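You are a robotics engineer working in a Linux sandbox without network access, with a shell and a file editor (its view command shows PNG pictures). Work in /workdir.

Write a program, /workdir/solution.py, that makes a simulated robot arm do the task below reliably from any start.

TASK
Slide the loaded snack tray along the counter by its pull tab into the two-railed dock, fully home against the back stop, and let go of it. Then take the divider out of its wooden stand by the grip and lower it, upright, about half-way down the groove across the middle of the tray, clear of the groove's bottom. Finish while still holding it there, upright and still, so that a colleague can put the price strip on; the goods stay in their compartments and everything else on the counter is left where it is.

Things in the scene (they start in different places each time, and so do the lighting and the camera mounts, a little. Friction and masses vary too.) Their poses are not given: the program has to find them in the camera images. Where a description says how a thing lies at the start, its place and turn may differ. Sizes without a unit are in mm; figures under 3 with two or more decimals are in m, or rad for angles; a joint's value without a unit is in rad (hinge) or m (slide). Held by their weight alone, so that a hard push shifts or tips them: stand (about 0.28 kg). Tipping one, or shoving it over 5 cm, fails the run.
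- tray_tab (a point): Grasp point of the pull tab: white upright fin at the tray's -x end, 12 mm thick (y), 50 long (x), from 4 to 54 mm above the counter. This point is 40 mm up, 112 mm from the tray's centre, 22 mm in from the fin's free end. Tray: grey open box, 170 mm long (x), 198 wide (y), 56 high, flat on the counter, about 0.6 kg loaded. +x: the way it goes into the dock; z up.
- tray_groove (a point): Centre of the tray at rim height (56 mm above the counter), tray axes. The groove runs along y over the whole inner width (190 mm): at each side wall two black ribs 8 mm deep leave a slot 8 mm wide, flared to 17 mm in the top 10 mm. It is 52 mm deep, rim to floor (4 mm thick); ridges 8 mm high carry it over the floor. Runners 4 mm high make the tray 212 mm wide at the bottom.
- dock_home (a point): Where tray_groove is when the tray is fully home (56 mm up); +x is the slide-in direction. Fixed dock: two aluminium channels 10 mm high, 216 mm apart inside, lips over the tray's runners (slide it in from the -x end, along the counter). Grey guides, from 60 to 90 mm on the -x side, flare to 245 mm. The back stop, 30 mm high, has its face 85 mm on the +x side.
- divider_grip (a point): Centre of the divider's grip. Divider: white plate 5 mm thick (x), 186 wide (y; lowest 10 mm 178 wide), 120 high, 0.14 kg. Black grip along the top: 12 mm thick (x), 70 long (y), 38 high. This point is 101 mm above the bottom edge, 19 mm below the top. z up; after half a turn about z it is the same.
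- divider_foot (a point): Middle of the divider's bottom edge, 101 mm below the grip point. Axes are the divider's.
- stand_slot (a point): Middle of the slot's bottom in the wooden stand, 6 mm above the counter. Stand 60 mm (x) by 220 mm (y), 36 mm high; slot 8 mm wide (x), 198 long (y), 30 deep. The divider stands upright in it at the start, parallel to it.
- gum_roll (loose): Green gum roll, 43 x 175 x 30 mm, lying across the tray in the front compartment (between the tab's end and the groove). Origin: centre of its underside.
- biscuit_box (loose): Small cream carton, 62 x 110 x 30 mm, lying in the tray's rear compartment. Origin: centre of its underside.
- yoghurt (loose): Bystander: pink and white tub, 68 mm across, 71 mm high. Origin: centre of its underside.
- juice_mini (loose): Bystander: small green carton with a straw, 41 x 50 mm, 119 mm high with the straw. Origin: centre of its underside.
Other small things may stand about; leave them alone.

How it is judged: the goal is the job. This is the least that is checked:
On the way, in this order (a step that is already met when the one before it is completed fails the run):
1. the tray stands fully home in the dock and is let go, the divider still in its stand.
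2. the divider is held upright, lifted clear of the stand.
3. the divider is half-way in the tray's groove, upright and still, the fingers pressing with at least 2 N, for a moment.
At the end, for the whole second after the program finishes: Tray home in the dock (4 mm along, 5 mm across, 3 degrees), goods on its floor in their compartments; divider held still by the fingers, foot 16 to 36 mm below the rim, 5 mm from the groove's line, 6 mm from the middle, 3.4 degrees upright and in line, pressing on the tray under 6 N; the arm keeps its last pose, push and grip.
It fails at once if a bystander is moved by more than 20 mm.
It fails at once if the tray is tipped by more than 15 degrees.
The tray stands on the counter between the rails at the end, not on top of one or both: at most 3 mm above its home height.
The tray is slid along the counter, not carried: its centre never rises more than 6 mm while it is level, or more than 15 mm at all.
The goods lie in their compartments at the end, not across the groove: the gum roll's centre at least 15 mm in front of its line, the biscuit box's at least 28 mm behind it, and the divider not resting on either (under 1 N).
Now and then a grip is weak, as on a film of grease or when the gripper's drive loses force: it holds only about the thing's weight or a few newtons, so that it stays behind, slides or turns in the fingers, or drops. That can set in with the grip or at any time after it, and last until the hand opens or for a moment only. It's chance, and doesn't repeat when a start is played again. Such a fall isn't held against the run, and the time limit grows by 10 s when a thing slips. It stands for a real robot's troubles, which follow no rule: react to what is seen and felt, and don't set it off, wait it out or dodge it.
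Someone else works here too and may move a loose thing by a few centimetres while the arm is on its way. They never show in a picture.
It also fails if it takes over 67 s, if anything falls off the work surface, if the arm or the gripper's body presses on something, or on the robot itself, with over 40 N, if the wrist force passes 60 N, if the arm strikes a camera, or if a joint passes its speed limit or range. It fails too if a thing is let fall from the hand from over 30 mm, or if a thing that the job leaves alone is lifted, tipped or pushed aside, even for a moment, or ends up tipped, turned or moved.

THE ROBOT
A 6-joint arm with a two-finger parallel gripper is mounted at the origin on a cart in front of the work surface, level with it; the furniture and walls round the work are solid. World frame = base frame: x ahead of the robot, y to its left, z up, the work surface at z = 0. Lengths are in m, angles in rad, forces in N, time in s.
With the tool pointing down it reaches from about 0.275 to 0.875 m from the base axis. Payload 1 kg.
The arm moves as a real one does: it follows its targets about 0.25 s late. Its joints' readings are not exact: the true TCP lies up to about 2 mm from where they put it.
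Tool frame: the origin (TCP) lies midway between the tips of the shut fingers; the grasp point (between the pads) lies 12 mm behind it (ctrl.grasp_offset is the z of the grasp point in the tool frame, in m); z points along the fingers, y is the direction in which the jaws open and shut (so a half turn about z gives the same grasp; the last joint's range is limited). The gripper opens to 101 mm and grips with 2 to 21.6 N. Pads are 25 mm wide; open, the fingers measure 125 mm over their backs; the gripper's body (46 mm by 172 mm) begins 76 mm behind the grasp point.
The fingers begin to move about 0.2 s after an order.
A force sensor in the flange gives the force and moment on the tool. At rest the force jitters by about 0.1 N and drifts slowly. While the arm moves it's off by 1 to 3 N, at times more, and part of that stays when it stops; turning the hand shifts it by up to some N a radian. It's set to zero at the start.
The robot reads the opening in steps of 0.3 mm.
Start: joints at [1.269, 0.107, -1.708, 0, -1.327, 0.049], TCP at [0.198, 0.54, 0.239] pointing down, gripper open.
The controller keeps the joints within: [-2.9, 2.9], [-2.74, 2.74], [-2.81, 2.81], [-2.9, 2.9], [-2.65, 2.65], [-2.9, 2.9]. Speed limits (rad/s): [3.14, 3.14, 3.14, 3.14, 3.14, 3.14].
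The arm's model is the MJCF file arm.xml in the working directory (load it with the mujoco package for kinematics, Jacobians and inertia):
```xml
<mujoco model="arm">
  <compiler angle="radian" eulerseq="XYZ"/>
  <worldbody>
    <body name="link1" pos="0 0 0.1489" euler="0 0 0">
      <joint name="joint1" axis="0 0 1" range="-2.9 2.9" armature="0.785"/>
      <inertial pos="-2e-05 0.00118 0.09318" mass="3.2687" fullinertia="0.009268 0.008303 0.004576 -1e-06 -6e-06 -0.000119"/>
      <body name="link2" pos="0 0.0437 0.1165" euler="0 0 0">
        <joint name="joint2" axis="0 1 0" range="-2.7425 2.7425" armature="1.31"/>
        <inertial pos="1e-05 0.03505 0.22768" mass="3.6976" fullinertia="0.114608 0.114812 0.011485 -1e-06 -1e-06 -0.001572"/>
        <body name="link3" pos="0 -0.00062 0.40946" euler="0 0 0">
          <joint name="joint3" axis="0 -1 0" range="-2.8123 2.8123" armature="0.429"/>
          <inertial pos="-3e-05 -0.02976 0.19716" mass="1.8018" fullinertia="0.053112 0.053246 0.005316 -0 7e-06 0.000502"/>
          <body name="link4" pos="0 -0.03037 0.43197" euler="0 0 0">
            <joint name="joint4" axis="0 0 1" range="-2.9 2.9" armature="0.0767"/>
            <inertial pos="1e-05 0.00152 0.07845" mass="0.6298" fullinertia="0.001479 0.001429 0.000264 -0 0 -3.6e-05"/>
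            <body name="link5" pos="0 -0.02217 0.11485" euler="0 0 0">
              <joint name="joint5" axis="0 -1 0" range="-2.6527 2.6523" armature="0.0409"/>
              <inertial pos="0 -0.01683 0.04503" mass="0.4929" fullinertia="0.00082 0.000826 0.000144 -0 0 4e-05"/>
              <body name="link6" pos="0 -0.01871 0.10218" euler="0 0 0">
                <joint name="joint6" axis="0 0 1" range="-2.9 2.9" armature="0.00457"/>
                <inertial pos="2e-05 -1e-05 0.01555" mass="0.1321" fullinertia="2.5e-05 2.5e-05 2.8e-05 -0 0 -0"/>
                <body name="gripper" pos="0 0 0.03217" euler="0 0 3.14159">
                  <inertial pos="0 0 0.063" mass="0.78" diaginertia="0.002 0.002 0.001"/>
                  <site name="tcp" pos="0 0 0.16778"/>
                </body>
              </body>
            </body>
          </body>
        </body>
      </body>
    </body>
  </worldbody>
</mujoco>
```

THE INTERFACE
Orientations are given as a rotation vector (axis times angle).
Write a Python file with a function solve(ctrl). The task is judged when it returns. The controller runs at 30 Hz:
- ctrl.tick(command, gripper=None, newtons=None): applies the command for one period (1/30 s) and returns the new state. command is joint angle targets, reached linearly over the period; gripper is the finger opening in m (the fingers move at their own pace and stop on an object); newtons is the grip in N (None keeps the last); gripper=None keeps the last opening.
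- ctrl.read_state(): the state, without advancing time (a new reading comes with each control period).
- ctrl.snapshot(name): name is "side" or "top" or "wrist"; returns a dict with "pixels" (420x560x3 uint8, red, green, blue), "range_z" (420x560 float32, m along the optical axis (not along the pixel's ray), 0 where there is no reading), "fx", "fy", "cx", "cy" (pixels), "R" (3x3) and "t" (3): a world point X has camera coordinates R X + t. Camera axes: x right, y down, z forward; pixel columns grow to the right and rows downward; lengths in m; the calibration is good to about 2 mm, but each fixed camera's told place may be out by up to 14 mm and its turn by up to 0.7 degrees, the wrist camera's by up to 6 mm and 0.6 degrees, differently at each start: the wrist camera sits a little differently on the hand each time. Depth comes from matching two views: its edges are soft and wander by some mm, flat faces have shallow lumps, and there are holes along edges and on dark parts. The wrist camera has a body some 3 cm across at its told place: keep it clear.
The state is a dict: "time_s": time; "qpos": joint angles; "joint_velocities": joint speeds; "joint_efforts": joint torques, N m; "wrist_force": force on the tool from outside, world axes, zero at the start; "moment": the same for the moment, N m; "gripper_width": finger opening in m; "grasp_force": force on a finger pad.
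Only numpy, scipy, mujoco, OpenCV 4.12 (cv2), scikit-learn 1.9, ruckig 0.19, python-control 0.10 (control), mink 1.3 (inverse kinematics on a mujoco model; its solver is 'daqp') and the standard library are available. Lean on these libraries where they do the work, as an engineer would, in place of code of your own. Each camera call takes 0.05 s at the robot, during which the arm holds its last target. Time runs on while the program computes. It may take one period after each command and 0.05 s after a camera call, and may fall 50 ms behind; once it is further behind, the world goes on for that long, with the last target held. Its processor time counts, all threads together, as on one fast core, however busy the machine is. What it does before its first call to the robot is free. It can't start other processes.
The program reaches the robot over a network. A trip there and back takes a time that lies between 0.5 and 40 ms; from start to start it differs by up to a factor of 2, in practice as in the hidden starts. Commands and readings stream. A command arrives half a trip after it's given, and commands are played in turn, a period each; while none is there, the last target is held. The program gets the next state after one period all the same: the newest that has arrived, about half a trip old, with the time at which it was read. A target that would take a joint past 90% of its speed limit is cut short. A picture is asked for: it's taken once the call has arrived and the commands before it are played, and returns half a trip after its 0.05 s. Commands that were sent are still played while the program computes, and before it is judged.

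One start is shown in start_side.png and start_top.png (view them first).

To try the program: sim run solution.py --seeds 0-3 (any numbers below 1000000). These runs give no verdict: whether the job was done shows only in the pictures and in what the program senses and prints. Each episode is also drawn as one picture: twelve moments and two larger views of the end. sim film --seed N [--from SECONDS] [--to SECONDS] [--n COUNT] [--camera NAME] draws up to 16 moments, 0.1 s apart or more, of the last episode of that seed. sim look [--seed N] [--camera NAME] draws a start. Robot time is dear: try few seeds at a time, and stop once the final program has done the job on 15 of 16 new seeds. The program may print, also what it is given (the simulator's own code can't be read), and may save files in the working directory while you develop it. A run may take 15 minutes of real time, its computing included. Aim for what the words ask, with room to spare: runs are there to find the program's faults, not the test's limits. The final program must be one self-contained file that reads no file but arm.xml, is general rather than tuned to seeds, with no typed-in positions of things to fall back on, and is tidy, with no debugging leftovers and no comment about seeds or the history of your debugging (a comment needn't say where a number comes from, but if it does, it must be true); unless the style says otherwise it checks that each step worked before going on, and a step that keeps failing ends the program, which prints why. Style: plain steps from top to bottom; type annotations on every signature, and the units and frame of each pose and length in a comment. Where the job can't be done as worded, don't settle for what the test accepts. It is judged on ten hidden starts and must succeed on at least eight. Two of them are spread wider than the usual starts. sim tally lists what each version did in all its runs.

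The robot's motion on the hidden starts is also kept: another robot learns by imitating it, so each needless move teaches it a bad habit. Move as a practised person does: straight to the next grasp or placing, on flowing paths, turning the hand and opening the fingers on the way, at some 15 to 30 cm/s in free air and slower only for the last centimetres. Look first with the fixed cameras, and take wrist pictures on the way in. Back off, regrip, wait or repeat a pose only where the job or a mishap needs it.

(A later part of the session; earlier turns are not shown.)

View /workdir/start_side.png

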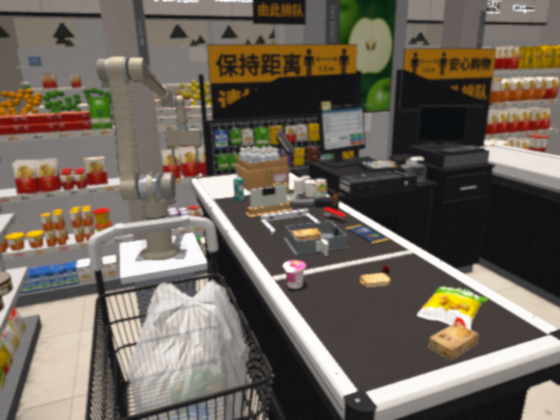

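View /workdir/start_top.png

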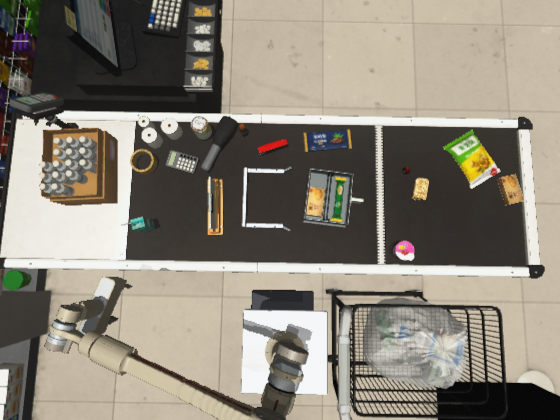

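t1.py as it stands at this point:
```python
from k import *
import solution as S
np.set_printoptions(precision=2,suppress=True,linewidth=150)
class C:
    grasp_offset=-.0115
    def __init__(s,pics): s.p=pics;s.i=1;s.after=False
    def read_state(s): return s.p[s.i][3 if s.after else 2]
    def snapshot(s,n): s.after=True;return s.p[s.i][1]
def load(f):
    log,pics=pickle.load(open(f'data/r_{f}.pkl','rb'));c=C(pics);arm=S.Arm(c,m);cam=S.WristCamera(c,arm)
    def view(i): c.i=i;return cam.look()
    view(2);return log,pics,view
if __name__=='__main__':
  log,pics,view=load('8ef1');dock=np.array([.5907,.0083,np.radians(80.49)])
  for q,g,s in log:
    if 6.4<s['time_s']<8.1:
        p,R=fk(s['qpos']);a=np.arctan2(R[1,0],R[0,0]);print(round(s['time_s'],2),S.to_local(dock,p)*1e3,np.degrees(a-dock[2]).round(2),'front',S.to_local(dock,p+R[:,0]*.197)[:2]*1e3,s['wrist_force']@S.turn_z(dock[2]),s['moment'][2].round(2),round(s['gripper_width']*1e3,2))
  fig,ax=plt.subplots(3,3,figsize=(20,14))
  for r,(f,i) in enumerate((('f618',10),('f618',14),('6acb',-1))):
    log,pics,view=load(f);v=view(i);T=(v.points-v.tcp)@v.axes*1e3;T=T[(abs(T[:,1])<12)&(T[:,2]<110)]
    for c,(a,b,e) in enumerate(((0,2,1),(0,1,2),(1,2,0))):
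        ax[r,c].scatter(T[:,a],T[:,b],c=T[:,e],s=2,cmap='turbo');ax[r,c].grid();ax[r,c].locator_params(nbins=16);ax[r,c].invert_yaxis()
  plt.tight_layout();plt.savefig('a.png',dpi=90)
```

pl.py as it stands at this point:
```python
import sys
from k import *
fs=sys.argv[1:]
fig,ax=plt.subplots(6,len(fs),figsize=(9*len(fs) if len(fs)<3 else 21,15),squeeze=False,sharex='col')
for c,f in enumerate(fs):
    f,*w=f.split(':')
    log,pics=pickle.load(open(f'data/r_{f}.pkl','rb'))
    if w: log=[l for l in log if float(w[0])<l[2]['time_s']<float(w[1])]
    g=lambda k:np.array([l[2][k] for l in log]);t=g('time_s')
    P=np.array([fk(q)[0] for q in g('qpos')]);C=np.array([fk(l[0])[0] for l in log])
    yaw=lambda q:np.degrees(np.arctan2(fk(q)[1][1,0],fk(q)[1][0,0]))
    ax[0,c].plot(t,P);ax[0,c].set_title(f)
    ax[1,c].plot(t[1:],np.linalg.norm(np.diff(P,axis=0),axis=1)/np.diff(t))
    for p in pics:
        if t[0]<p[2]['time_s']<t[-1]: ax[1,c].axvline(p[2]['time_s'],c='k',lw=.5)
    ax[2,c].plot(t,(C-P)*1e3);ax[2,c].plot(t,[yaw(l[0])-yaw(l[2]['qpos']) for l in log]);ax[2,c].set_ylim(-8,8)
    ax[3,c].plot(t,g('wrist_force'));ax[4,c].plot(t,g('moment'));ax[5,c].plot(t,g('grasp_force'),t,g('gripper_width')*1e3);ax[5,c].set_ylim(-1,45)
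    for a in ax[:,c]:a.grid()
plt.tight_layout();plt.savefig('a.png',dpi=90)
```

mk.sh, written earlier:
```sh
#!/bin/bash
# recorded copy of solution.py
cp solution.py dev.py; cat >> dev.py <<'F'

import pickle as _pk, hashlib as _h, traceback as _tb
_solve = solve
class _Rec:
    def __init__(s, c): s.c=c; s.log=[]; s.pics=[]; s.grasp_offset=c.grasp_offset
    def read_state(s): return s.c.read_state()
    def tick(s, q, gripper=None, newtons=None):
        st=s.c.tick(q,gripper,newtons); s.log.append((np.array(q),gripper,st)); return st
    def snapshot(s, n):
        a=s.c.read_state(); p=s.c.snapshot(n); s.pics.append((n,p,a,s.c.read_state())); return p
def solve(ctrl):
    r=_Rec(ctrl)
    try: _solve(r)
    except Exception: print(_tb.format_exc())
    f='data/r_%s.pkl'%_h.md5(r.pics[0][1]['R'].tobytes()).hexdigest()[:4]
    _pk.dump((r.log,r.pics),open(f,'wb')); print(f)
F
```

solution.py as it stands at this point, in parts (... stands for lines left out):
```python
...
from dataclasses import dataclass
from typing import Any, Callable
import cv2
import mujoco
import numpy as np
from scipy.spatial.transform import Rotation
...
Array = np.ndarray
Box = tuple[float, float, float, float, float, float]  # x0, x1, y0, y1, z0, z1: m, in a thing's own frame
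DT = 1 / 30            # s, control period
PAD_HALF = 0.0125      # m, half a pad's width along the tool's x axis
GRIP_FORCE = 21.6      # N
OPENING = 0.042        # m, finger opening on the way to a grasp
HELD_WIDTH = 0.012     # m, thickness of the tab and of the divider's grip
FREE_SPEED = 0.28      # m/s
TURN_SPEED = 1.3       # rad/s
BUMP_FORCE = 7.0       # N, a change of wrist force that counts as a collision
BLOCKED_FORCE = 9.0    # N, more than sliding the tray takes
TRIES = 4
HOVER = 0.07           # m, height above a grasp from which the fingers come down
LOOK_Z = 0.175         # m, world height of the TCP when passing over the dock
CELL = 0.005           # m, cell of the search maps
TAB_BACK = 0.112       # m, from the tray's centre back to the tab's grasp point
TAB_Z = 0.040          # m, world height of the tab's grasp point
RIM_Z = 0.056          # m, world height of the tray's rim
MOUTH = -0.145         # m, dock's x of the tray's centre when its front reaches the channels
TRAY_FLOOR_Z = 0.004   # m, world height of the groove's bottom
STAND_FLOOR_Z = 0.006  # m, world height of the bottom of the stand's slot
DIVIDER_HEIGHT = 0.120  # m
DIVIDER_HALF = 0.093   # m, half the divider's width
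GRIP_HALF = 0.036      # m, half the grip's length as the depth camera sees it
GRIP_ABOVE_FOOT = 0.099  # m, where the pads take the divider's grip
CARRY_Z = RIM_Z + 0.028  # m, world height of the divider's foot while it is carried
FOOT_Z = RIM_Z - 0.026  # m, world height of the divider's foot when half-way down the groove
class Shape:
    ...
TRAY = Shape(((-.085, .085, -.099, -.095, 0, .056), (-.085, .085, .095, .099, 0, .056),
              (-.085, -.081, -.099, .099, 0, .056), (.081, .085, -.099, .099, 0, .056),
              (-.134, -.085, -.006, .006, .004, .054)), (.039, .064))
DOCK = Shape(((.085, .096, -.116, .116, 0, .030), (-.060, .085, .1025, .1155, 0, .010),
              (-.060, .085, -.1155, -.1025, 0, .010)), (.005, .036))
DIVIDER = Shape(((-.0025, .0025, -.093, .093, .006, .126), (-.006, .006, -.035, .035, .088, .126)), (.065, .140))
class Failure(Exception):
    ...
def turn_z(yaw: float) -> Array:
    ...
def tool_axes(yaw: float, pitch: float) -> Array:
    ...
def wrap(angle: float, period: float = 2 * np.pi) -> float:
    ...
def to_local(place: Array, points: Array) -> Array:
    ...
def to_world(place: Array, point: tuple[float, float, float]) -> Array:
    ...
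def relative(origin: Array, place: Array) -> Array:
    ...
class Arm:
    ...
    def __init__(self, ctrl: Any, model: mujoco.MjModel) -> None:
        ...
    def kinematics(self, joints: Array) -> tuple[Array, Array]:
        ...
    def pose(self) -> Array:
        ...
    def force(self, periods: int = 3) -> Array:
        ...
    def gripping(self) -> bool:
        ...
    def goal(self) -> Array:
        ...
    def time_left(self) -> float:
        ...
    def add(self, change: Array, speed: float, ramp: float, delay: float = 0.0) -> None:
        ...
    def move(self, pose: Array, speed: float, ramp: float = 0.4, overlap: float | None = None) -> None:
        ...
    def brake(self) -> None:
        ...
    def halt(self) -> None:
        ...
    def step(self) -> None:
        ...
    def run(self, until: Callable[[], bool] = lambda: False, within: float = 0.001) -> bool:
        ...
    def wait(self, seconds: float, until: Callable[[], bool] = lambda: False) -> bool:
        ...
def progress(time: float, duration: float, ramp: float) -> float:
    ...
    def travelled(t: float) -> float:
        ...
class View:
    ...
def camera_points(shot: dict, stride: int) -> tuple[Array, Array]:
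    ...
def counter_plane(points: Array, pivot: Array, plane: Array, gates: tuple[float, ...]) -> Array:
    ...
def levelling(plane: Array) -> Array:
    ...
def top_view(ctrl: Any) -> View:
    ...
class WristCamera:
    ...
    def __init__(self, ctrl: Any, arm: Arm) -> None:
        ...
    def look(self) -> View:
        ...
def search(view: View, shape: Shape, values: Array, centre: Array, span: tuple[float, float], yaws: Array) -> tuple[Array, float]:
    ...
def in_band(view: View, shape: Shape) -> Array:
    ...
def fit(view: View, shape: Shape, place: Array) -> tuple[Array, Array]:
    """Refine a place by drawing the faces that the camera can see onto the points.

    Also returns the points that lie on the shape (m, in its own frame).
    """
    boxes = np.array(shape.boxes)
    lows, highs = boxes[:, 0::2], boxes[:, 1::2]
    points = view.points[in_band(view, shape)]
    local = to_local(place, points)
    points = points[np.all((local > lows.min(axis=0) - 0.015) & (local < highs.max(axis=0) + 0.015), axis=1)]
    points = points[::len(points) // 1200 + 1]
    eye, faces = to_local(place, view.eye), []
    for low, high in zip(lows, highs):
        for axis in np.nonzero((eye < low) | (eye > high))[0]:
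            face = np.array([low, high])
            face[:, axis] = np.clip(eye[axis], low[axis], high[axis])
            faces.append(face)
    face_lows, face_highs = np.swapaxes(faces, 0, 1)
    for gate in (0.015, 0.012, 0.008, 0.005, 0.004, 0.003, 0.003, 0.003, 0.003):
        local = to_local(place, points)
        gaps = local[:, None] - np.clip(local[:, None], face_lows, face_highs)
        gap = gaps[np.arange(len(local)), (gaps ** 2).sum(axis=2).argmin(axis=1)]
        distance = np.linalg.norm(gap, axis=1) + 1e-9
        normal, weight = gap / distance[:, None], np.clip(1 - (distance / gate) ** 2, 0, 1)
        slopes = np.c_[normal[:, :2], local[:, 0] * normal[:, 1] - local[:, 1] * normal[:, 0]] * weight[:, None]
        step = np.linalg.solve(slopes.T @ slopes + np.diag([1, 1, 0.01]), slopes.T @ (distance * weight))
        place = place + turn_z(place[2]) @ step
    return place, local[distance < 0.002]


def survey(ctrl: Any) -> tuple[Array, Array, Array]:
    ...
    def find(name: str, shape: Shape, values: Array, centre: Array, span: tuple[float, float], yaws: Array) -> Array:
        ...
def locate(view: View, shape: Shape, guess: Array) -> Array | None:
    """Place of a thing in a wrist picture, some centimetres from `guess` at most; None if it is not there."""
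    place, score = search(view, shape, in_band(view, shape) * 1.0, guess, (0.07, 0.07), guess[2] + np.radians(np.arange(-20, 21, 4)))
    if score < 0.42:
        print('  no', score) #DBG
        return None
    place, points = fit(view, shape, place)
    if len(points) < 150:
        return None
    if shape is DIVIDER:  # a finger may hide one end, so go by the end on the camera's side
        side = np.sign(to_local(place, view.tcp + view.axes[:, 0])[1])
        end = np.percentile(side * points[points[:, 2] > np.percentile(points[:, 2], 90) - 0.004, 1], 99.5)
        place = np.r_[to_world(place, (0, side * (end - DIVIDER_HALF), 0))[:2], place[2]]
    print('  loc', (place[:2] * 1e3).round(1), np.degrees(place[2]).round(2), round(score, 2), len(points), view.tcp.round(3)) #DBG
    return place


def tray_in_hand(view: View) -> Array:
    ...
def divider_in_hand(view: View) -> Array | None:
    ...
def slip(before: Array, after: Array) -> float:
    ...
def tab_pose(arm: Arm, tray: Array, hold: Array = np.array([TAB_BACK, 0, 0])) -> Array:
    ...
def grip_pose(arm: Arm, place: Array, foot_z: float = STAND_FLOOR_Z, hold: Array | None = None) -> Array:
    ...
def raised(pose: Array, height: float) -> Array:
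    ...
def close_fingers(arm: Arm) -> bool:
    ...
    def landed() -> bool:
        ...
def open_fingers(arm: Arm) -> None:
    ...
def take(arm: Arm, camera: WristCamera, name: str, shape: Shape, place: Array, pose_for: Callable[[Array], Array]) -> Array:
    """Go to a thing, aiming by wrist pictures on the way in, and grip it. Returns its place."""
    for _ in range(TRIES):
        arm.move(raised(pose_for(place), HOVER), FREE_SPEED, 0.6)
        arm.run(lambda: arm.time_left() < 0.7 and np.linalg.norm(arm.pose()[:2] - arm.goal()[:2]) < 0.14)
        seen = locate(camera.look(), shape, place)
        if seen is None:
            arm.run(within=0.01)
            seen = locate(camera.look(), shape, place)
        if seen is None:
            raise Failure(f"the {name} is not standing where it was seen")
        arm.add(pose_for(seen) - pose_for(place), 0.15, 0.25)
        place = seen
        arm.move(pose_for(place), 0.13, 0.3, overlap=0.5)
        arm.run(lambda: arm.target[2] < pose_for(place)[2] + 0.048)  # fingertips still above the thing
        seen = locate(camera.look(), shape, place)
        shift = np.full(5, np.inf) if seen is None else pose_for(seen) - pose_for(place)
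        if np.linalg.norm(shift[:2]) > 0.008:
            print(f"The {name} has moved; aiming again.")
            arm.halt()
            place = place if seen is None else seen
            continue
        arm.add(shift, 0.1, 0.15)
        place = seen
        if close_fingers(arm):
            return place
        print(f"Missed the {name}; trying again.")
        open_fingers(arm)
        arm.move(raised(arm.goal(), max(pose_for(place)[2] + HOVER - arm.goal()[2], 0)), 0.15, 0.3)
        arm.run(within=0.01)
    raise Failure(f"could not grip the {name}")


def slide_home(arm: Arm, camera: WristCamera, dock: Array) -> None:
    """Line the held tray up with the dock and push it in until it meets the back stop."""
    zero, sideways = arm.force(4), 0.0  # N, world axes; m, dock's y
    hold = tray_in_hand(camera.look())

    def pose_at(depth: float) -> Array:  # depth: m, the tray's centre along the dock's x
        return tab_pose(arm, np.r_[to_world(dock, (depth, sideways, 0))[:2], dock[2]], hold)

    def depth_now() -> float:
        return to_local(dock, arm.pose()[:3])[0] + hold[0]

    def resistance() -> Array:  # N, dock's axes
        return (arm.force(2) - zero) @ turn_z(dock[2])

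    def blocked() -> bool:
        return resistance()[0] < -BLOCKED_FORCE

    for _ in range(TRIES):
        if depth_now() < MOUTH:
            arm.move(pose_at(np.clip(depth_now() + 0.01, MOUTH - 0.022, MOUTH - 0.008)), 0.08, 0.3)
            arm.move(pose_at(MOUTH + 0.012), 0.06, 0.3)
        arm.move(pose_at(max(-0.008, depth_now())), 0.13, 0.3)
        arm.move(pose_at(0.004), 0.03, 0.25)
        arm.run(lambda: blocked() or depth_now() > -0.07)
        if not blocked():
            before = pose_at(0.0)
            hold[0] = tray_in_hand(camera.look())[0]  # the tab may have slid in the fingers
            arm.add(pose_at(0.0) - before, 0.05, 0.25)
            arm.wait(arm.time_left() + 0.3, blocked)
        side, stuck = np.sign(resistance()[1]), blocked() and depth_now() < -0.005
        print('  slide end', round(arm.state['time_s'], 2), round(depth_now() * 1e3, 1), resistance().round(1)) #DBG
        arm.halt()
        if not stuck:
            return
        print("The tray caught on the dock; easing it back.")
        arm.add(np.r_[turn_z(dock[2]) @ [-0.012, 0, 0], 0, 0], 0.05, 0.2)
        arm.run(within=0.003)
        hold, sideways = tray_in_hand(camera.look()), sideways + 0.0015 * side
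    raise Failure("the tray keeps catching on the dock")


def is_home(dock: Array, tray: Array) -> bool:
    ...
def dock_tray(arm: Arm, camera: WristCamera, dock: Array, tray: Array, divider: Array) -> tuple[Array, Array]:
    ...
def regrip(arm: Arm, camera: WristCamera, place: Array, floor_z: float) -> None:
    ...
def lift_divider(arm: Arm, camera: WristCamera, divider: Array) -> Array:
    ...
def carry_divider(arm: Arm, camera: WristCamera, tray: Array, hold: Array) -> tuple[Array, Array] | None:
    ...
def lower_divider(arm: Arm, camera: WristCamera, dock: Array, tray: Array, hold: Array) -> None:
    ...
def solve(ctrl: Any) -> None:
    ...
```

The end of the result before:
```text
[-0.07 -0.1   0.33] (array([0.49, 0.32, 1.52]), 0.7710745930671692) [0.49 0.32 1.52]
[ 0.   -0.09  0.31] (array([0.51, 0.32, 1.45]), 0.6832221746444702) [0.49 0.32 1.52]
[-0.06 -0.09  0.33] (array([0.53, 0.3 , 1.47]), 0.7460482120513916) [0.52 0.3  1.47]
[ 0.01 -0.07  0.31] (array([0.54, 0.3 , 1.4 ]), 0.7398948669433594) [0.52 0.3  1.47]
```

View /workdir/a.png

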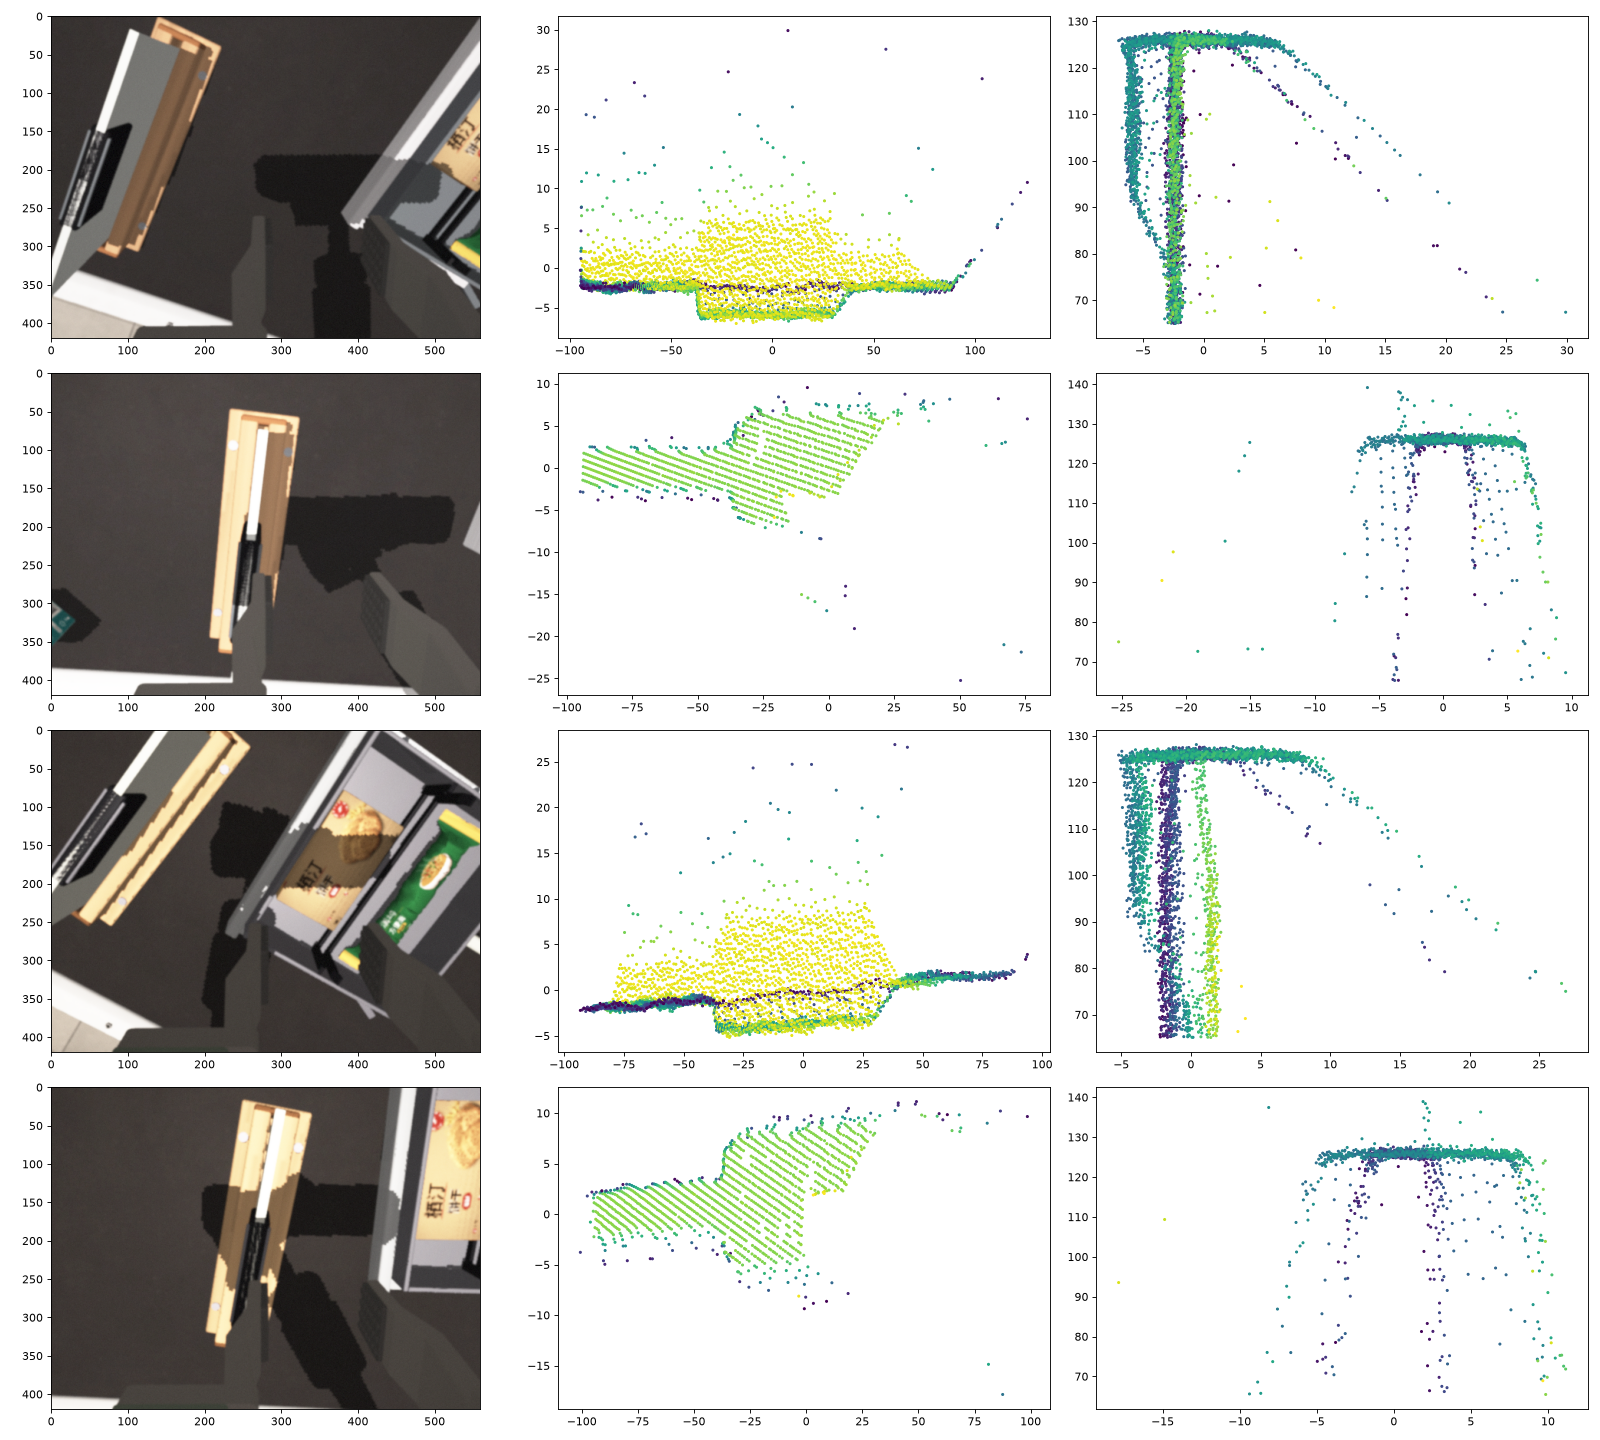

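```bash
cd /workdir; python - <<'E'
s=open('solution.py').read()
a=s.index("    place, points = fit(view, shape, place)\n    if len(points) < 150:\n        return None");b=s.index("    print('  loc'")
s=s[:a]+'''    for _ in range(2 if shape is DIVIDER else 1):
        place, points = fit(view, shape, place)
        if len(points) < 150:
            return None
        if shape is DIVIDER:  # a finger may hide one end, so go by the end on the camera's side
            side = np.sign(to_local(place, view.tcp + view.axes[:, 0])[1])
            points = to_local(place, view.points[in_band(view, shape)])
            points = points[(np.abs(points[:, 0]) < 0.004) & (np.abs(points[:, 1]) < DIVIDER_HALF + 0.035)]
            end = np.percentile(side * points[:, 1], 99.5)
            place = np.r_[to_world(place, (0, side * (end - DIVIDER_HALF), 0))[:2], place[2]]
'''+s[b:]
s=s.replace("arm.goal()[:2]) < 0.14)","arm.goal()[:2]) < 0.115)")
open('solution.py','w').write(s)
E
cat > t5.py <<'E'
from t1 import *
import time
for f,ids,d in (('8ef1',(8,9),(.4865,.3233,87.1)),('195c',(8,9,10,11),(.5203,.305,84)),('6acb',(8,9),(.493,.424,81)),('f618',(8,9),(.534,.405,79))):
    log,pics,view=load(f);print(f)
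    for i in ids: t=time.time();S.locate(view(i),S.DIVIDER,np.array([d[0]+.01,d[1]-.01,np.radians(d[2]+3)]));print(round(time.time()-t,3))
E
OMP_NUM_THREADS=1 python t5.py; python pl.py 8ef1 6acb
```

View /workdir/a.png

```text
8ef1
  loc [487.7 323.4] 87.1 0.75 3215 [0.53 0.2  0.18]
0.029
  loc [487.2 324.3] 87.16 0.68 887 [0.51 0.29 0.17]
0.028
195c
  loc [517.  307.8] 82.69 0.75 2448 [0.56 0.18 0.18]
0.028
  loc [522.6 309.4] 80.19 0.73 1058 [0.53 0.28 0.17]
0.024
  loc [524.8 306.6] 82.21 0.73 913 [0.53 0.28 0.17]
0.024
  loc [521.2 306.8] 82.63 0.73 1869 [0.52 0.3  0.16]
0.025
6acb
  loc [494.4 424.1] 81.55 0.73 3053 [0.52 0.3  0.18]
0.027
  loc [494.1 424.9] 81.79 0.66 819 [0.5  0.39 0.17]
0.024
f618
  loc [535.  405.5] 78.87 0.74 2947 [0.55 0.27 0.18]
0.027
  loc [535.5 406. ] 78.54 0.75 994 [0.55 0.37 0.17]
0.024
```

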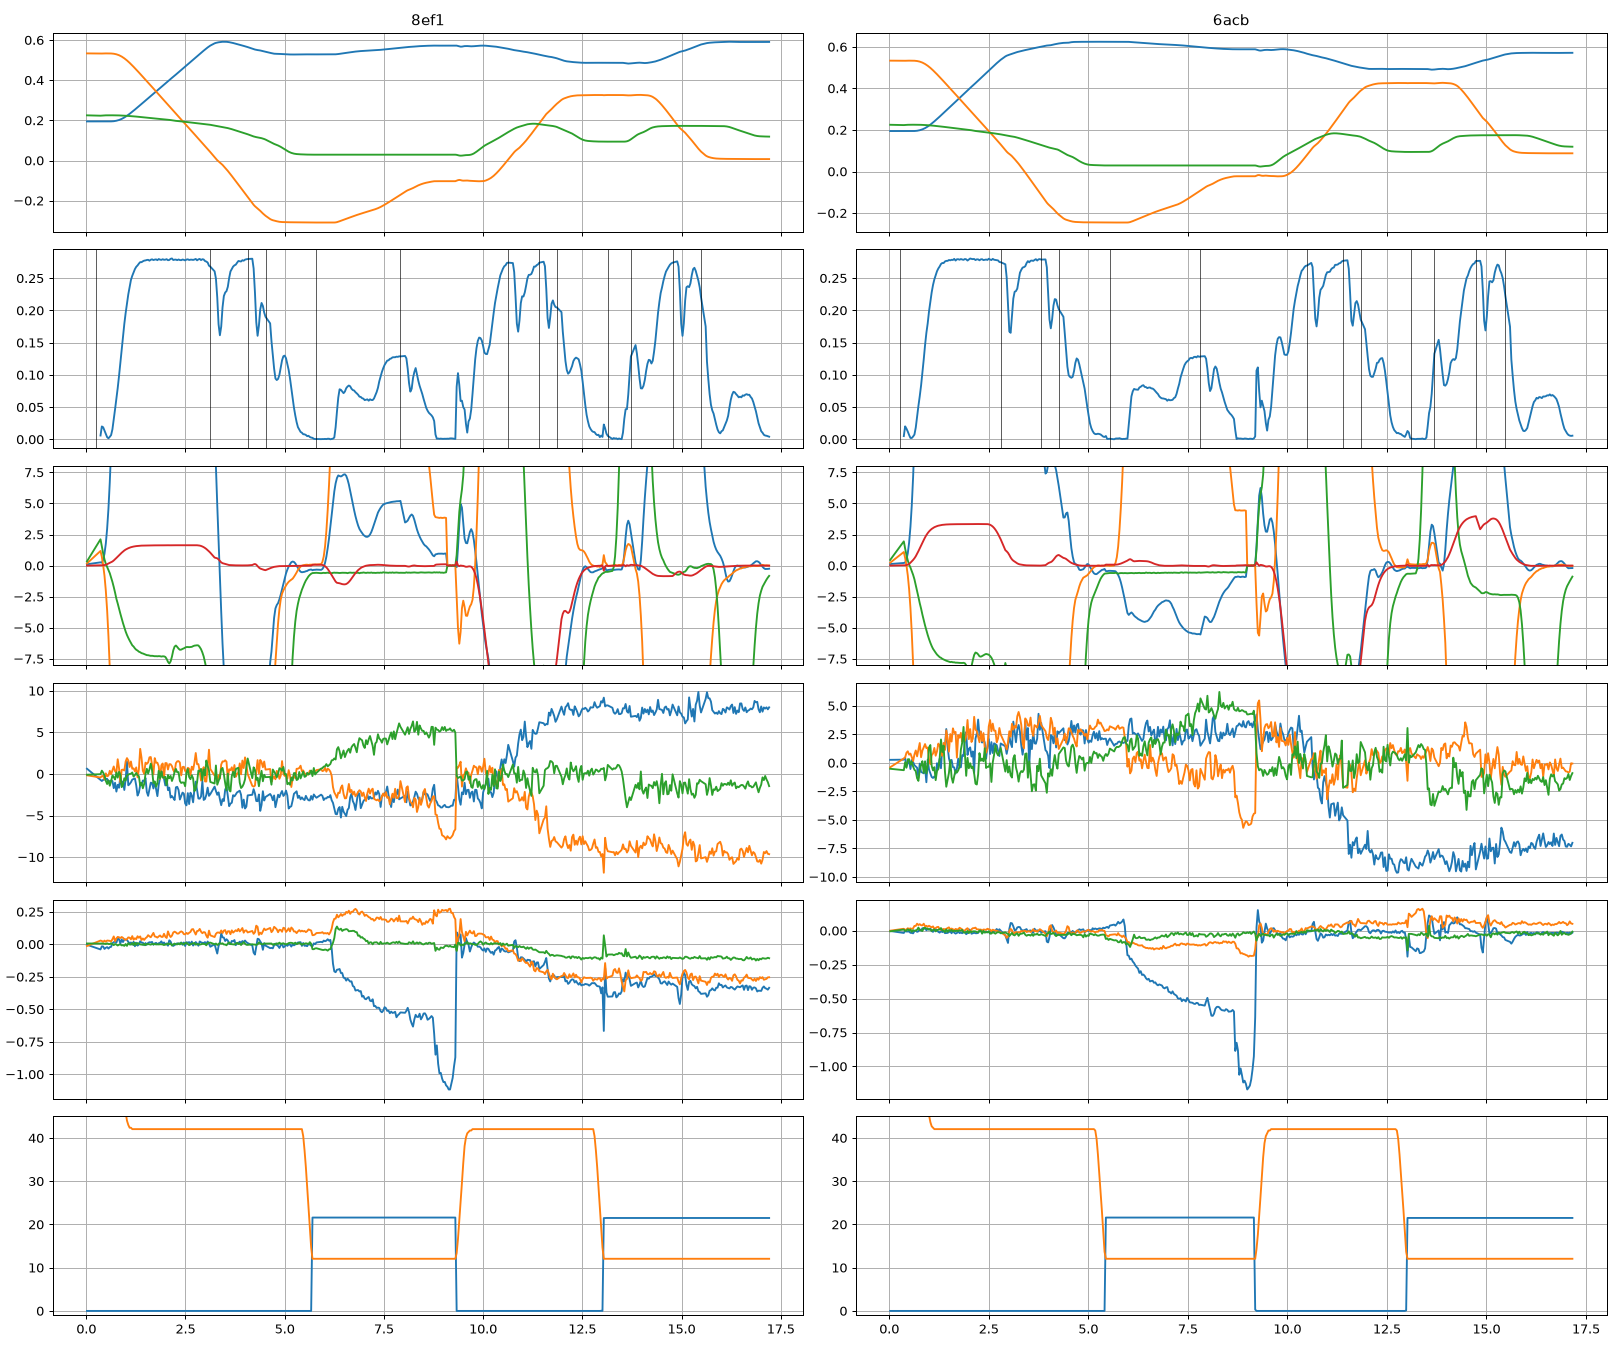

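```bash
cd /workdir; python - <<'E'
s=open('solution.py').read()
a=s.index("        for axis in np.nonzero((eye < low)");b=s.index("    face_lows, face_highs")
s=s[:a]+'''        for axis in range(3):
            for level, outward in ((low[axis], -1), (high[axis], 1)):
                if (eye[axis] - level) * outward > -0.02:  # faces seen edge-on count too: depth edges are soft
                    face = np.array([low, high])
                    face[:, axis] = level
                    faces.append(face)
'''+s[b:]
open('solution.py','w').write(s)
E
OMP_NUM_THREADS=1 python t5.py | grep -v '^0'
cat > t6.py <<'E'
from t1 import *
import time
for f in ('8ef1','6acb','f618','195c'):
    log,pics,view=load(f);print(f);v=view(2);d=S.locate(v,S.DOCK,np.r_[v.tcp[:2],1.55])
    for i in (5,6):S.tray_in_hand(view(i))
    for i in (7,-2,-1):S.is_home(d,S.locate(view(i),S.TRAY,d))
E
python t6.py
```

```text
8ef1
  loc [487.7 323.4] 87.1 0.75 3215 [0.53 0.2  0.18]
  loc [487.1 323.8] 86.51 0.68 897 [0.51 0.29 0.17]
195c
  loc [517.  307.8] 82.69 0.75 2448 [0.56 0.18 0.18]
  loc [522.3 306.9] 82.27 0.73 943 [0.53 0.28 0.17]
  loc [524.8 306.6] 82.3 0.73 909 [0.53 0.28 0.17]
  loc [521.2 306.8] 82.63 0.73 1869 [0.52 0.3  0.16]
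6acb
  loc [494.4 424.1] 81.55 0.73 3053 [0.52 0.3  0.18]
  loc [493.8 424.2] 81.66 0.66 804 [0.5  0.39 0.17]
f618
  loc [535.  405.5] 78.87 0.74 2947 [0.55 0.27 0.18]
  loc [535.5 405.9] 78.06 0.75 1000 [0.55 0.37 0.17]
8ef1
  loc [590.8   7.8] 80.36 0.75 926 [0.58 0.03 0.18]
  tray in hand [112.     0.53   0.04]
  tray in hand [111.95   0.58   0.03]
  loc [590.    7.5] 80.37 0.63 833 [0.56 0.01 0.15]
  home? [-0.42  0.81  0.01]
  loc [590.3   7.9] 80.27 0.76 823 [0.58 0.04 0.17]
  home? [-0.02  0.58 -0.09]
  loc [590.5   7.8] 80.29 0.7 880 [0.59 0.01 0.12]
  home? [-0.06  0.34 -0.07]
6acb
  loc [571.3  88.4] 98.47 0.74 862 [0.54 0.12 0.18]
  tray in hand [112.06   0.31   0.07]
  tray in hand [112.     0.32   0.05]
  loc [570.8  87.9] 98.5 0.73 903 [0.57 0.09 0.14]
  home? [-0.39  0.59  0.02]
  loc [570.8  88.2] 98.49 0.72 1000 [0.56 0.12 0.17]
  home? [-0.08  0.53  0.02]
  loc [571.1  88.1] 98.39 0.71 1018 [0.57 0.09 0.12]
  home? [-0.23  0.24 -0.08]
f618
  loc [569.9 139.3] 81.5 0.74 952 [0.55 0.16 0.18]
  tray in hand [111.98   0.23  -0.06]
  tray in hand [111.97   0.2   -0.05]
  loc [569.  138.8] 81.71 0.72 974 [0.55 0.13 0.15]
  home? [-0.58  0.85  0.21]
  loc [568.7 139.1] 81.61 0.73 1033 [0.57 0.17 0.17]
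  home? [-0.35  1.14  0.1 ]
  loc [569.1 139.1] 81.58 0.69 1028 [0.57 0.14 0.12]
  home? [-0.3   0.84  0.08]
195c
  loc [592.8 101.5] 91.45 0.72 955 [0.57 0.13 0.18]
  tray in hand [112.02   0.65   0.06]
  tray in hand [111.98   0.64   0.11]
  loc [592.3 101.4] 91.36 0.66 871 [0.57 0.1  0.16]
  home? [-0.06  0.57 -0.09]
  loc [592.7 101.4] 91.31 0.73 804 [0.58 0.13 0.17]
  home? [-0.09  0.19 -0.14]
  loc [592.8 101.4] 91.34 0.67 1030 [0.59 0.1  0.12]
  home? [-0.02  0.06 -0.11]
```

```bash
cd /workdir; python - <<'E'
s=open('solution.py').read()
s=s.replace('''aiming again.")
            arm.halt()''','''aiming again.")
            arm.brake()''')
s=s.replace('''    zero, sideways = arm.force(4), 0.0  # N, world axes; m, dock's y
    hold = tray_in_hand(camera.look())
''','''    arm.halt()  # the servos would otherwise press ever harder after the last fraction of a millimetre
    zero, height, sideways = arm.force(4), arm.goal()[2], 0.0  # N, world axes; m, world z; m, dock's y
    hold = tray_in_hand(camera.look())
''')
s=s.replace('''        return tab_pose(arm, np.r_[to_world(dock, (depth, sideways, 0))[:2], dock[2]], hold)
''','''        pose = tab_pose(arm, np.r_[to_world(dock, (depth, sideways, 0))[:2], dock[2]], hold)
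        return raised(pose, height - pose[2])
''')
s=s.replace("arm.move(pose_at(0.004), 0.03, 0.25)","arm.move(pose_at(0.003), 0.03, 0.25)").replace("arm.wait(arm.time_left() + 0.3, blocked)","arm.wait(arm.time_left() + 0.2, blocked)")
s=s.replace('''        if not stuck:
            return
''','''        if not stuck:
            arm.add(np.r_[turn_z(dock[2]) @ [-0.002, 0, 0], 0, 0], 0.05, 0.1)  # take the push off before letting go
            return
''')
open('solution.py','w').write(s)
E
./mk.sh; sim run dev.py --seeds 4-11 | grep -v -e drawn -e printed | cut -c1-150
```

```text
seed 4: ran (17.11 s, 0.15 s of it while the program computed)
  peaks (forces smoothed over 0.04 s; joint_speed as a share of its limit): {'wrist_N': 29.33, 'joint_speed': 0.35}
    dock [0.585 0.035 1.396] 0.75
    tray [ 0.557 -0.181  1.326] 0.6
    divider [0.475 0.49  1.676] 0.76
      loc [585.4  34.4] 81.46 0.75 908 [0.556 0.065 0.178]
      loc [ 560.2 -181.3] 77.03 0.72 1014 [ 0.547 -0.188  0.122]
      loc [ 560.8 -181.4] 77.0 0.62 1043 [ 0.535 -0.267  0.1  ]
      tray in hand [ 1.1216e+02  6.9000e-01 -4.0000e-02]
      tray in hand [1.0119e+02 7.6000e-01 3.0000e-02]
      slide end 8.93 -0.3 [-5.8 -0.1 -1.4]
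      loc [584.9  33.8] 81.44 0.7 1028 [0.554 0.037 0.127]
      home? [-0.64  0.4  -0.02]
      loc [469.4 487.5] 93.42 0.72 2761 [0.493 0.391 0.174]
      loc [470.5 486.9] 93.49 0.72 1118 [0.478 0.469 0.162]
      hold [-3.03e+00 -4.80e-01 -3.23e+01  3.00e-02] 622 250 [0.471 0.487 0.094]
      hold [ -2.82  -0.33 -19.75  -0.09] 538 209 [0.469 0.486 0.107]
    The divider slips in the fingers; gripping it again in its stand.
      close failed 15.7833 0.042054 [-3.18277216  3.89242022  7.02239244]
    Stopped: could not grip the divider again.
    data/r_bf47.pkl
seed 5: ran (21.15 s, 0.2 s of it while the program computed)
  peaks (forces smoothed over 0.04 s; joint_speed as a share of its limit): {'wrist_N': 10.49, 'joint_speed': 0.44}
    dock [0.545 0.    1.484] 0.82
    tray [ 0.528 -0.234  1.414] 0.55
    divider [0.48  0.415 1.326] 0.69
      loc [541.5   3.9] 85.48 0.77 936 [0.521 0.029 0.178]
      loc [ 529.7 -229.3] 79.21 0.7 1001 [ 0.521 -0.238  0.122]
      loc [ 530.3 -229.5] 79.26 0.6 973 [ 0.513 -0.319  0.101]
      tray in hand [ 1.1203e+02  1.3000e-01 -7.0000e-02]
      slide end 7.65 -139.6 [-9.8 -1.3 -1.4]
    The tray caught on the dock; easing it back.
      tray in hand [ 1.1221e+02  2.0000e-01 -4.0000e-02]
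      tray in hand [ 1.1201e+02  1.8000e-01 -5.0000e-02]
      slide end 10.93 -0.3 [-3.7  2.  -1.6]
      loc [542.    3.6] 85.49 0.71 865 [0.524 0.003 0.133]
      home? [-0.19 -0.5   0.01]
      loc [471.5 417.5] 74.55 0.76 2357 [0.491 0.314 0.175]
      loc [472.5 416.5] 74.97 0.69 865 [0.481 0.394 0.163]
      hold [ -3.05  -0.28 -31.66   0.17] 645 265 [0.473 0.417 0.094]
      hold [ -2.72  -0.25 -31.55   0.06] 639 288 [0.47  0.414 0.106]
      hold [ -2.43  -0.22 -31.75   0.26] 637 259 [0.502 0.258 0.174]
      hold [ -2.56  -0.27 -31.6    0.26] 633 277 [0.539 0.036 0.174]
      loc [542.1   3.7] 85.56 0.73 986 [0.539 0.036 0.174]
      hold [ -2.64  -0.29 -31.67   0.32] 629 268 [0.545 0.003 0.119]
      loc [542.4   3.7] 85.46 0.66 886 [0.545 0.003 0.119]
      home? [-0.09 -0.93 -0.01]
      err [0.16 0.04 0.94 0.09 0.03] [0.9 0.5 1.5] 21.57150685787201
    Done: the tray is home and the divider is held half-way down its groove.
    data/r_4619.pkl
seed 6: ran (18.82 s, 0.24 s of it while the program computed)
  peaks (forces smoothed over 0.04 s; joint_speed as a share of its limit): {'wrist_N': 6.88, 'joint_speed': 0.45}
    dock [0.51  0.155 1.484] 0.65
    tray [ 0.498 -0.054  1.484] 0.54
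    divider [0.525 0.44  1.536] 0.68
      loc [512.5 150.4] 87.31 0.7 872 [0.481 0.184 0.179]
      loc [499.  -54.6] 84.98 0.73 1053 [ 0.498 -0.061  0.126]
      loc [499.8 -54.7] 84.84 0.6 884 [ 0.491 -0.142  0.102]
      tray in hand [1.1203e+02 6.1000e-01 5.0000e-02]
      tray in hand [1.1202e+02 5.8000e-01 4.0000e-02]
      slide end 8.29 -0.3 [-6.6  0.1  1.7]
      loc [512.  150.2] 87.28 0.74 881 [0.513 0.143 0.143]
      home? [-0.23  0.45 -0.03]
      loc [506.6 440.3] 87.39 0.71 2613 [0.522 0.335 0.177]
      loc [525.6 439. ] 87.59 0.71 1088 [0.521 0.416 0.162]
    The divider has moved; aiming again.
      loc [519.9 439.4] 87.43 0.76 2570 [0.512 0.439 0.142]
      loc [524.4 439.3] 87.39 0.74 2329 [0.519 0.44  0.155]
      hold [ -0.96  -0.55 -31.71   0.05] 728 322 [0.525 0.439 0.094]
      hold [ -1.05  -0.55 -31.76   0.12] 718 328 [0.522 0.438 0.109]
      hold [ -1.01  -0.52 -31.87   0.2 ] 713 339 [0.521 0.324 0.174]
      hold [ -0.73  -0.59 -31.82   0.11] 719 346 [0.515 0.183 0.175]
      loc [512.2 150.2] 87.3 0.71 965 [0.515 0.183 0.175]
      hold [ -1.16  -0.59 -31.91   0.22] 727 320 [0.513 0.15  0.119]
      loc [512.2 150.2] 87.28 0.68 885 [0.513 0.15  0.119]
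      home? [-0.27  0.24 -0.03]
      err [0.28 0.12 0.98 0.02 0.08] [-0.3 -0.1  0.4] 21.598467528820038
    Done: the tray is home and the divider is held half-way down its groove.
    data/r_d772.pkl
seed 7: ran (22.82 s, 0.25 s of it while the program computed)
  peaks (forces smoothed over 0.04 s; joint_speed as a share of its limit): {'wrist_N': 12.18, 'joint_speed': 0.4}
    dock [0.51  0.185 1.484] 0.79
    tray [ 0.473 -0.044  1.553] 0.43
    divider [0.49  0.425 1.885] 0.82
      loc [516.7 185.3] 84.29 0.76 941 [0.481 0.21  0.179]
      loc [481.5 -37.9] 88.64 0.7 892 [ 0.486 -0.053  0.124]
      loc [482.2 -38.2] 88.65 0.6 994 [ 0.476 -0.131  0.101]
      tray in hand [ 1.1207e+02 -3.0000e-02 -4.0000e-02]
      slide end 6.93 -139.2 [-11.6  -3.5  -0.5]
    The tray caught on the dock; easing it back.
      tray in hand [ 1.1226e+02 -1.0000e-01 -7.0000e-02]
      tray in hand [ 1.1199e+02 -3.0000e-02 -7.0000e-02]
      slide end 10.2 -0.1 [-4.2  0.5 -2.6]
      loc [516.8 185.3] 84.28 0.74 962 [0.502 0.184 0.152]
      home? [-0.05 -0.09 -0.01]
      loc [455.4 414.5] 106.28 0.72 2142 [0.496 0.322 0.178]
      loc [486.2 423.9] 106.03 0.66 1013 [0.486 0.399 0.163]
    The divider has moved; aiming again.
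      loc [471.9 419.3] 106.53 0.74 2145 [0.465 0.416 0.142]
      loc [482.8 422.5] 106.44 0.79 1988 [0.474 0.42  0.155]
    The divider has moved; aiming again.
      loc [479.7 421.6] 106.5 0.77 2296 [0.472 0.419 0.142]
      loc [488.3 424.2] 106.49 0.73 2047 [0.479 0.421 0.155]
    The divider has moved; aiming again.
      loc [487.1 423.9] 106.43 0.75 2308 [0.48  0.421 0.142]
      loc [493.1 425.7] 106.47 0.74 2125 [0.486 0.424 0.155]
      hold [  0.68  -0.31 -31.39   0.04] 706 305 [0.493 0.426 0.094]
      hold [ 6.200e-01 -3.100e-01 -3.145e+01  3.000e-02] 717 298 [0.492 0.424 0.11 ]
      hold [ 5.30e-01 -2.60e-01 -3.14e+01 -2.00e-02] 705 309 [0.504 0.329 0.173]
      hold [  0.74  -0.23 -31.54   0.05] 700 287 [0.514 0.215 0.174]
      loc [516.8 185.4] 84.25 0.72 987 [0.514 0.215 0.174]
      hold [  0.51  -0.29 -31.57   0.1 ] 705 296 [0.516 0.185 0.119]
      loc [517.  185.2] 84.25 0.69 972 [0.516 0.185 0.119]
      home? [-0.1  -0.34 -0.04]
      err [0.22 0.32 0.92 0.   0.01] [-0.  -0.8  1.2] 21.59818321466446
    Done: the tray is home and the divider is held half-way down its groove.
    data/r_2e09.pkl
seed 8: ran (18.69 s, 0.23 s of it while the program computed)
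  peaks (forces smoothed over 0.04 s; joint_speed as a share of its limit): {'wrist_N': 4.59, 'joint_speed': 0.44}
    dock [0.615 0.045 1.658] 0.75
    tray [ 0.637 -0.164  1.658] 0.6
    divider [0.49  0.39  1.676] 0.65
      loc [611.5  55.4] 95.34 0.72 943 [0.585 0.076 0.177]
      loc [ 636.9 -152. ] 93.59 0.69 1054 [ 0.637 -0.177  0.12 ]
      loc [ 637.3 -152. ] 93.62 0.61 1076 [ 0.645 -0.253  0.1  ]
      tray in hand [112.09   0.38   0.15]
      tray in hand [112.08   0.37   0.13]
      slide end 8.83 -0.1 [-3.8 -0.9 -1.5]
      loc [611.1  55.1] 95.34 0.71 864 [0.593 0.049 0.138]
      home? [-0.29  0.52  0.  ]
      loc [487.5 401.6] 94.74 0.74 3168 [0.519 0.295 0.177]
      loc [487.2 401.6] 94.52 0.61 859 [0.496 0.372 0.165]
      hold [ -1.51  -0.32 -31.81   0.12] 723 272 [0.487 0.402 0.094]
      hold [ -1.4   -0.3  -31.84   0.12] 719 267 [0.485 0.4   0.11 ]
      hold [ -1.26  -0.28 -32.05   0.3 ] 713 257 [0.537 0.267 0.173]
      hold [ -1.15  -0.28 -31.81   0.14] 722 257 [0.602 0.083 0.172]
      loc [611.   54.8] 95.33 0.74 781 [0.602 0.083 0.172]
      hold [ -1.51  -0.32 -31.96   0.3 ] 701 256 [0.613 0.055 0.119]
      loc [611.3  54.9] 95.36 0.7 1025 [0.613 0.055 0.119]
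      home? [-0.49  0.29  0.03]
      err [0.46 0.06 1.08 0.03 0.13] [-0.3 -0.6  0.6] 21.597729921340942
    Done: the tray is home and the divider is held half-way down its groove.
    data/r_cc43.pkl
seed 9: ran (19.1 s, 0.21 s of it while the program computed)
  peaks (forces smoothed over 0.04 s; joint_speed as a share of its limit): {'wrist_N': 6.02, 'joint_speed': 0.38}
    dock [ 0.515 -0.005  1.658] 0.74
    tray [ 0.522 -0.224  1.728] 0.46
    divider [0.525 0.435 1.676] 0.59
      loc [501.7 -13.7] 95.14 0.71 820 [0.492 0.031 0.179]
      loc [ 506.1 -227.9] 100.87 0.64 1061 [ 0.532 -0.226  0.124]
      loc [ 506.7 -228.1] 100.9 0.57 990 [ 0.536 -0.309  0.101]
      tray in hand [1.1207e+02 2.3000e-01 2.0000e-02]
      tray in hand [ 1.12e+02  1.20e-01 -1.00e-02]
      slide end 8.79 -0.5 [-4.7  0.3 -2. ]
      loc [501.1 -14.1] 95.03 0.74 1032 [ 0.516 -0.022  0.126]
      home? [-0.39  0.72 -0.1 ]
      loc [499.8 427. ] 98.06 0.73 2951 [0.524 0.327 0.174]
      loc [507.4 427.8] 98.07 0.58 888 [0.521 0.408 0.161]
      hold [ -2.12  -0.47 -31.55   0.15] 717 329 [0.508 0.428 0.094]
      hold [ -2.04  -0.52 -31.52   0.12] 722 319 [0.504 0.426 0.105]
      hold [ -2.05  -0.44 -31.54   0.13] 718 317 [0.507 0.266 0.174]
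      hold [ -2.23  -0.47 -31.61   0.19] 712 317 [0.504 0.021 0.175]
      loc [501.1 -14.2] 95.17 0.71 931 [0.504 0.021 0.175]
      hold [ -2.18  -0.5  -31.5    0.1 ] 702 315 [ 0.504 -0.015  0.119]
      loc [501.4 -14.3] 95.15 0.67 974 [ 0.504 -0.015  0.119]
      home? [-0.54  0.41  0.01]
      err [0.06 0.08 0.7  0.03 0.12] [0.4 0.4 0.8] 21.59620463848114
    Done: the tray is home and the divider is held half-way down its groove.
    data/r_c40a.pkl
seed 10: ran (20.87 s, 0.21 s of it while the program computed)
  peaks (forces smoothed over 0.04 s; joint_speed as a share of its limit): {'wrist_N': 11.08, 'joint_speed': 0.43}
    dock [0.585 0.055 1.484] 0.78
    tray [ 0.573 -0.169  1.553] 0.58
    divider [0.495 0.26  1.815] 0.84
      loc [581.2  64. ] 82.73 0.76 925 [0.559 0.08  0.177]
      loc [ 570.  -155.8] 87.45 0.68 936 [ 0.576 -0.177  0.122]
      loc [ 570.7 -156. ] 87.47 0.6 923 [ 0.572 -0.255  0.101]
      tray in hand [ 1.1211e+02  3.0000e-01 -3.0000e-02]
      slide end 7.5 -137.7 [-9.5 -3.2 -1.8]
    The tray caught on the dock; easing it back.
      tray in hand [ 1.0171e+02  3.8000e-01 -2.0000e-02]
      tray in hand [ 1.0153e+02  2.7000e-01 -5.0000e-02]
      slide end 10.83 -0.3 [-4.2 -0.7 -2.5]
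      loc [581.7  63.5] 82.72 0.68 821 [0.544 0.066 0.159]
      home? [-0.44 -0.56 -0.01]
      loc [478.1 267.2] 103.6 0.74 2638 [0.52  0.163 0.181]
      loc [495.3 271.6] 103.25 0.72 1078 [0.499 0.237 0.167]
    The divider has moved; aiming again.
      loc [491.3 270.1] 103.58 0.74 2108 [0.483 0.265 0.143]
      loc [494.4 270.9] 103.58 0.76 1905 [0.491 0.27  0.155]
      hold [ -2.17  -0.42 -31.68   0.04] 692 228 [0.495 0.271 0.094]
      hold [ -2.12  -0.42 -31.73   0.1 ] 694 241 [0.493 0.27  0.11 ]
      hold [ -2.96  -0.4  -31.7    0.04] 694 217 [0.533 0.182 0.172]
      hold [ -2.16  -0.37 -31.68   0.05] 682 227 [0.571 0.093 0.172]
      loc [581.7  63.5] 82.79 0.77 806 [0.571 0.093 0.172]
      hold [ -2.04  -0.39 -31.82   0.11] 677 247 [0.584 0.063 0.119]
      loc [582.2  63.7] 82.75 0.7 948 [0.584 0.063 0.119]
      home? [-0.24 -1.05  0.02]
      err [0.15 0.1  1.09 0.04 0.03] [ 0.6 -0.2  1.3] 21.599146127700806
    Done: the tray is home and the divider is held half-way down its groove.
    data/r_43d3.pkl
seed 11: ran (19.45 s, 0.22 s of it while the program computed)
  peaks (forces smoothed over 0.04 s; joint_speed as a share of its limit): {'wrist_N': 5.94, 'joint_speed': 0.36}
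    dock [0.555 0.02  1.396] 0.81
    tray [ 0.497 -0.206  1.326] 0.64
    divider [0.555 0.44  1.606] 0.7
      loc [559.5  20.7] 80.73 0.77 921 [0.53  0.047 0.177]
      loc [ 506.4 -204.3] 75.56 0.71 1031 [ 0.496 -0.214  0.122]
      loc [ 506.8 -204.5] 75.52 0.59 922 [ 0.477 -0.291  0.101]
      tray in hand [1.1207e+02 4.6000e-01 8.0000e-02]
      tray in hand [1.1208e+02 5.3000e-01 1.0000e-01]
      slide end 9.2 -0.2 [-5.2 -0.3  0.9]
      loc [559.1  20.4] 80.69 0.76 969 [0.545 0.021 0.131]
      home? [-0.34  0.43 -0.04]
      loc [532.3 441.9] 91.57 0.71 3101 [0.553 0.334 0.174]
      loc [532.7 441.9] 91.16 0.58 649 [0.551 0.416 0.161]
      hold [ -1.45  -0.5  -31.91   0.19] 713 268 [0.533 0.442 0.094]
      hold [-1.710e+00 -4.600e-01 -3.177e+01  3.000e-02] 693 248 [0.53  0.44  0.109]
      hold [ -1.51  -0.47 -31.97   0.19] 692 273 [0.545 0.28  0.174]
      hold [ -1.55  -0.44 -32.1    0.34] 695 269 [0.559 0.048 0.175]
      loc [559.   20.3] 80.66 0.74 1005 [0.559 0.048 0.175]
      hold [ -1.5   -0.47 -32.03   0.22] 681 268 [0.561 0.02  0.119]
      loc [559.2  20.3] 80.69 0.7 974 [0.561 0.02  0.119]
      home? [-0.42  0.3  -0.04]
      err [0.1  0.05 0.76 0.02 0.14] [-0.6  0.2  0.7] 21.59784883260727
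    Done: the tray is home and the divider is held half-way down its groove.
    data/r_7e46.pkl
8 run
```

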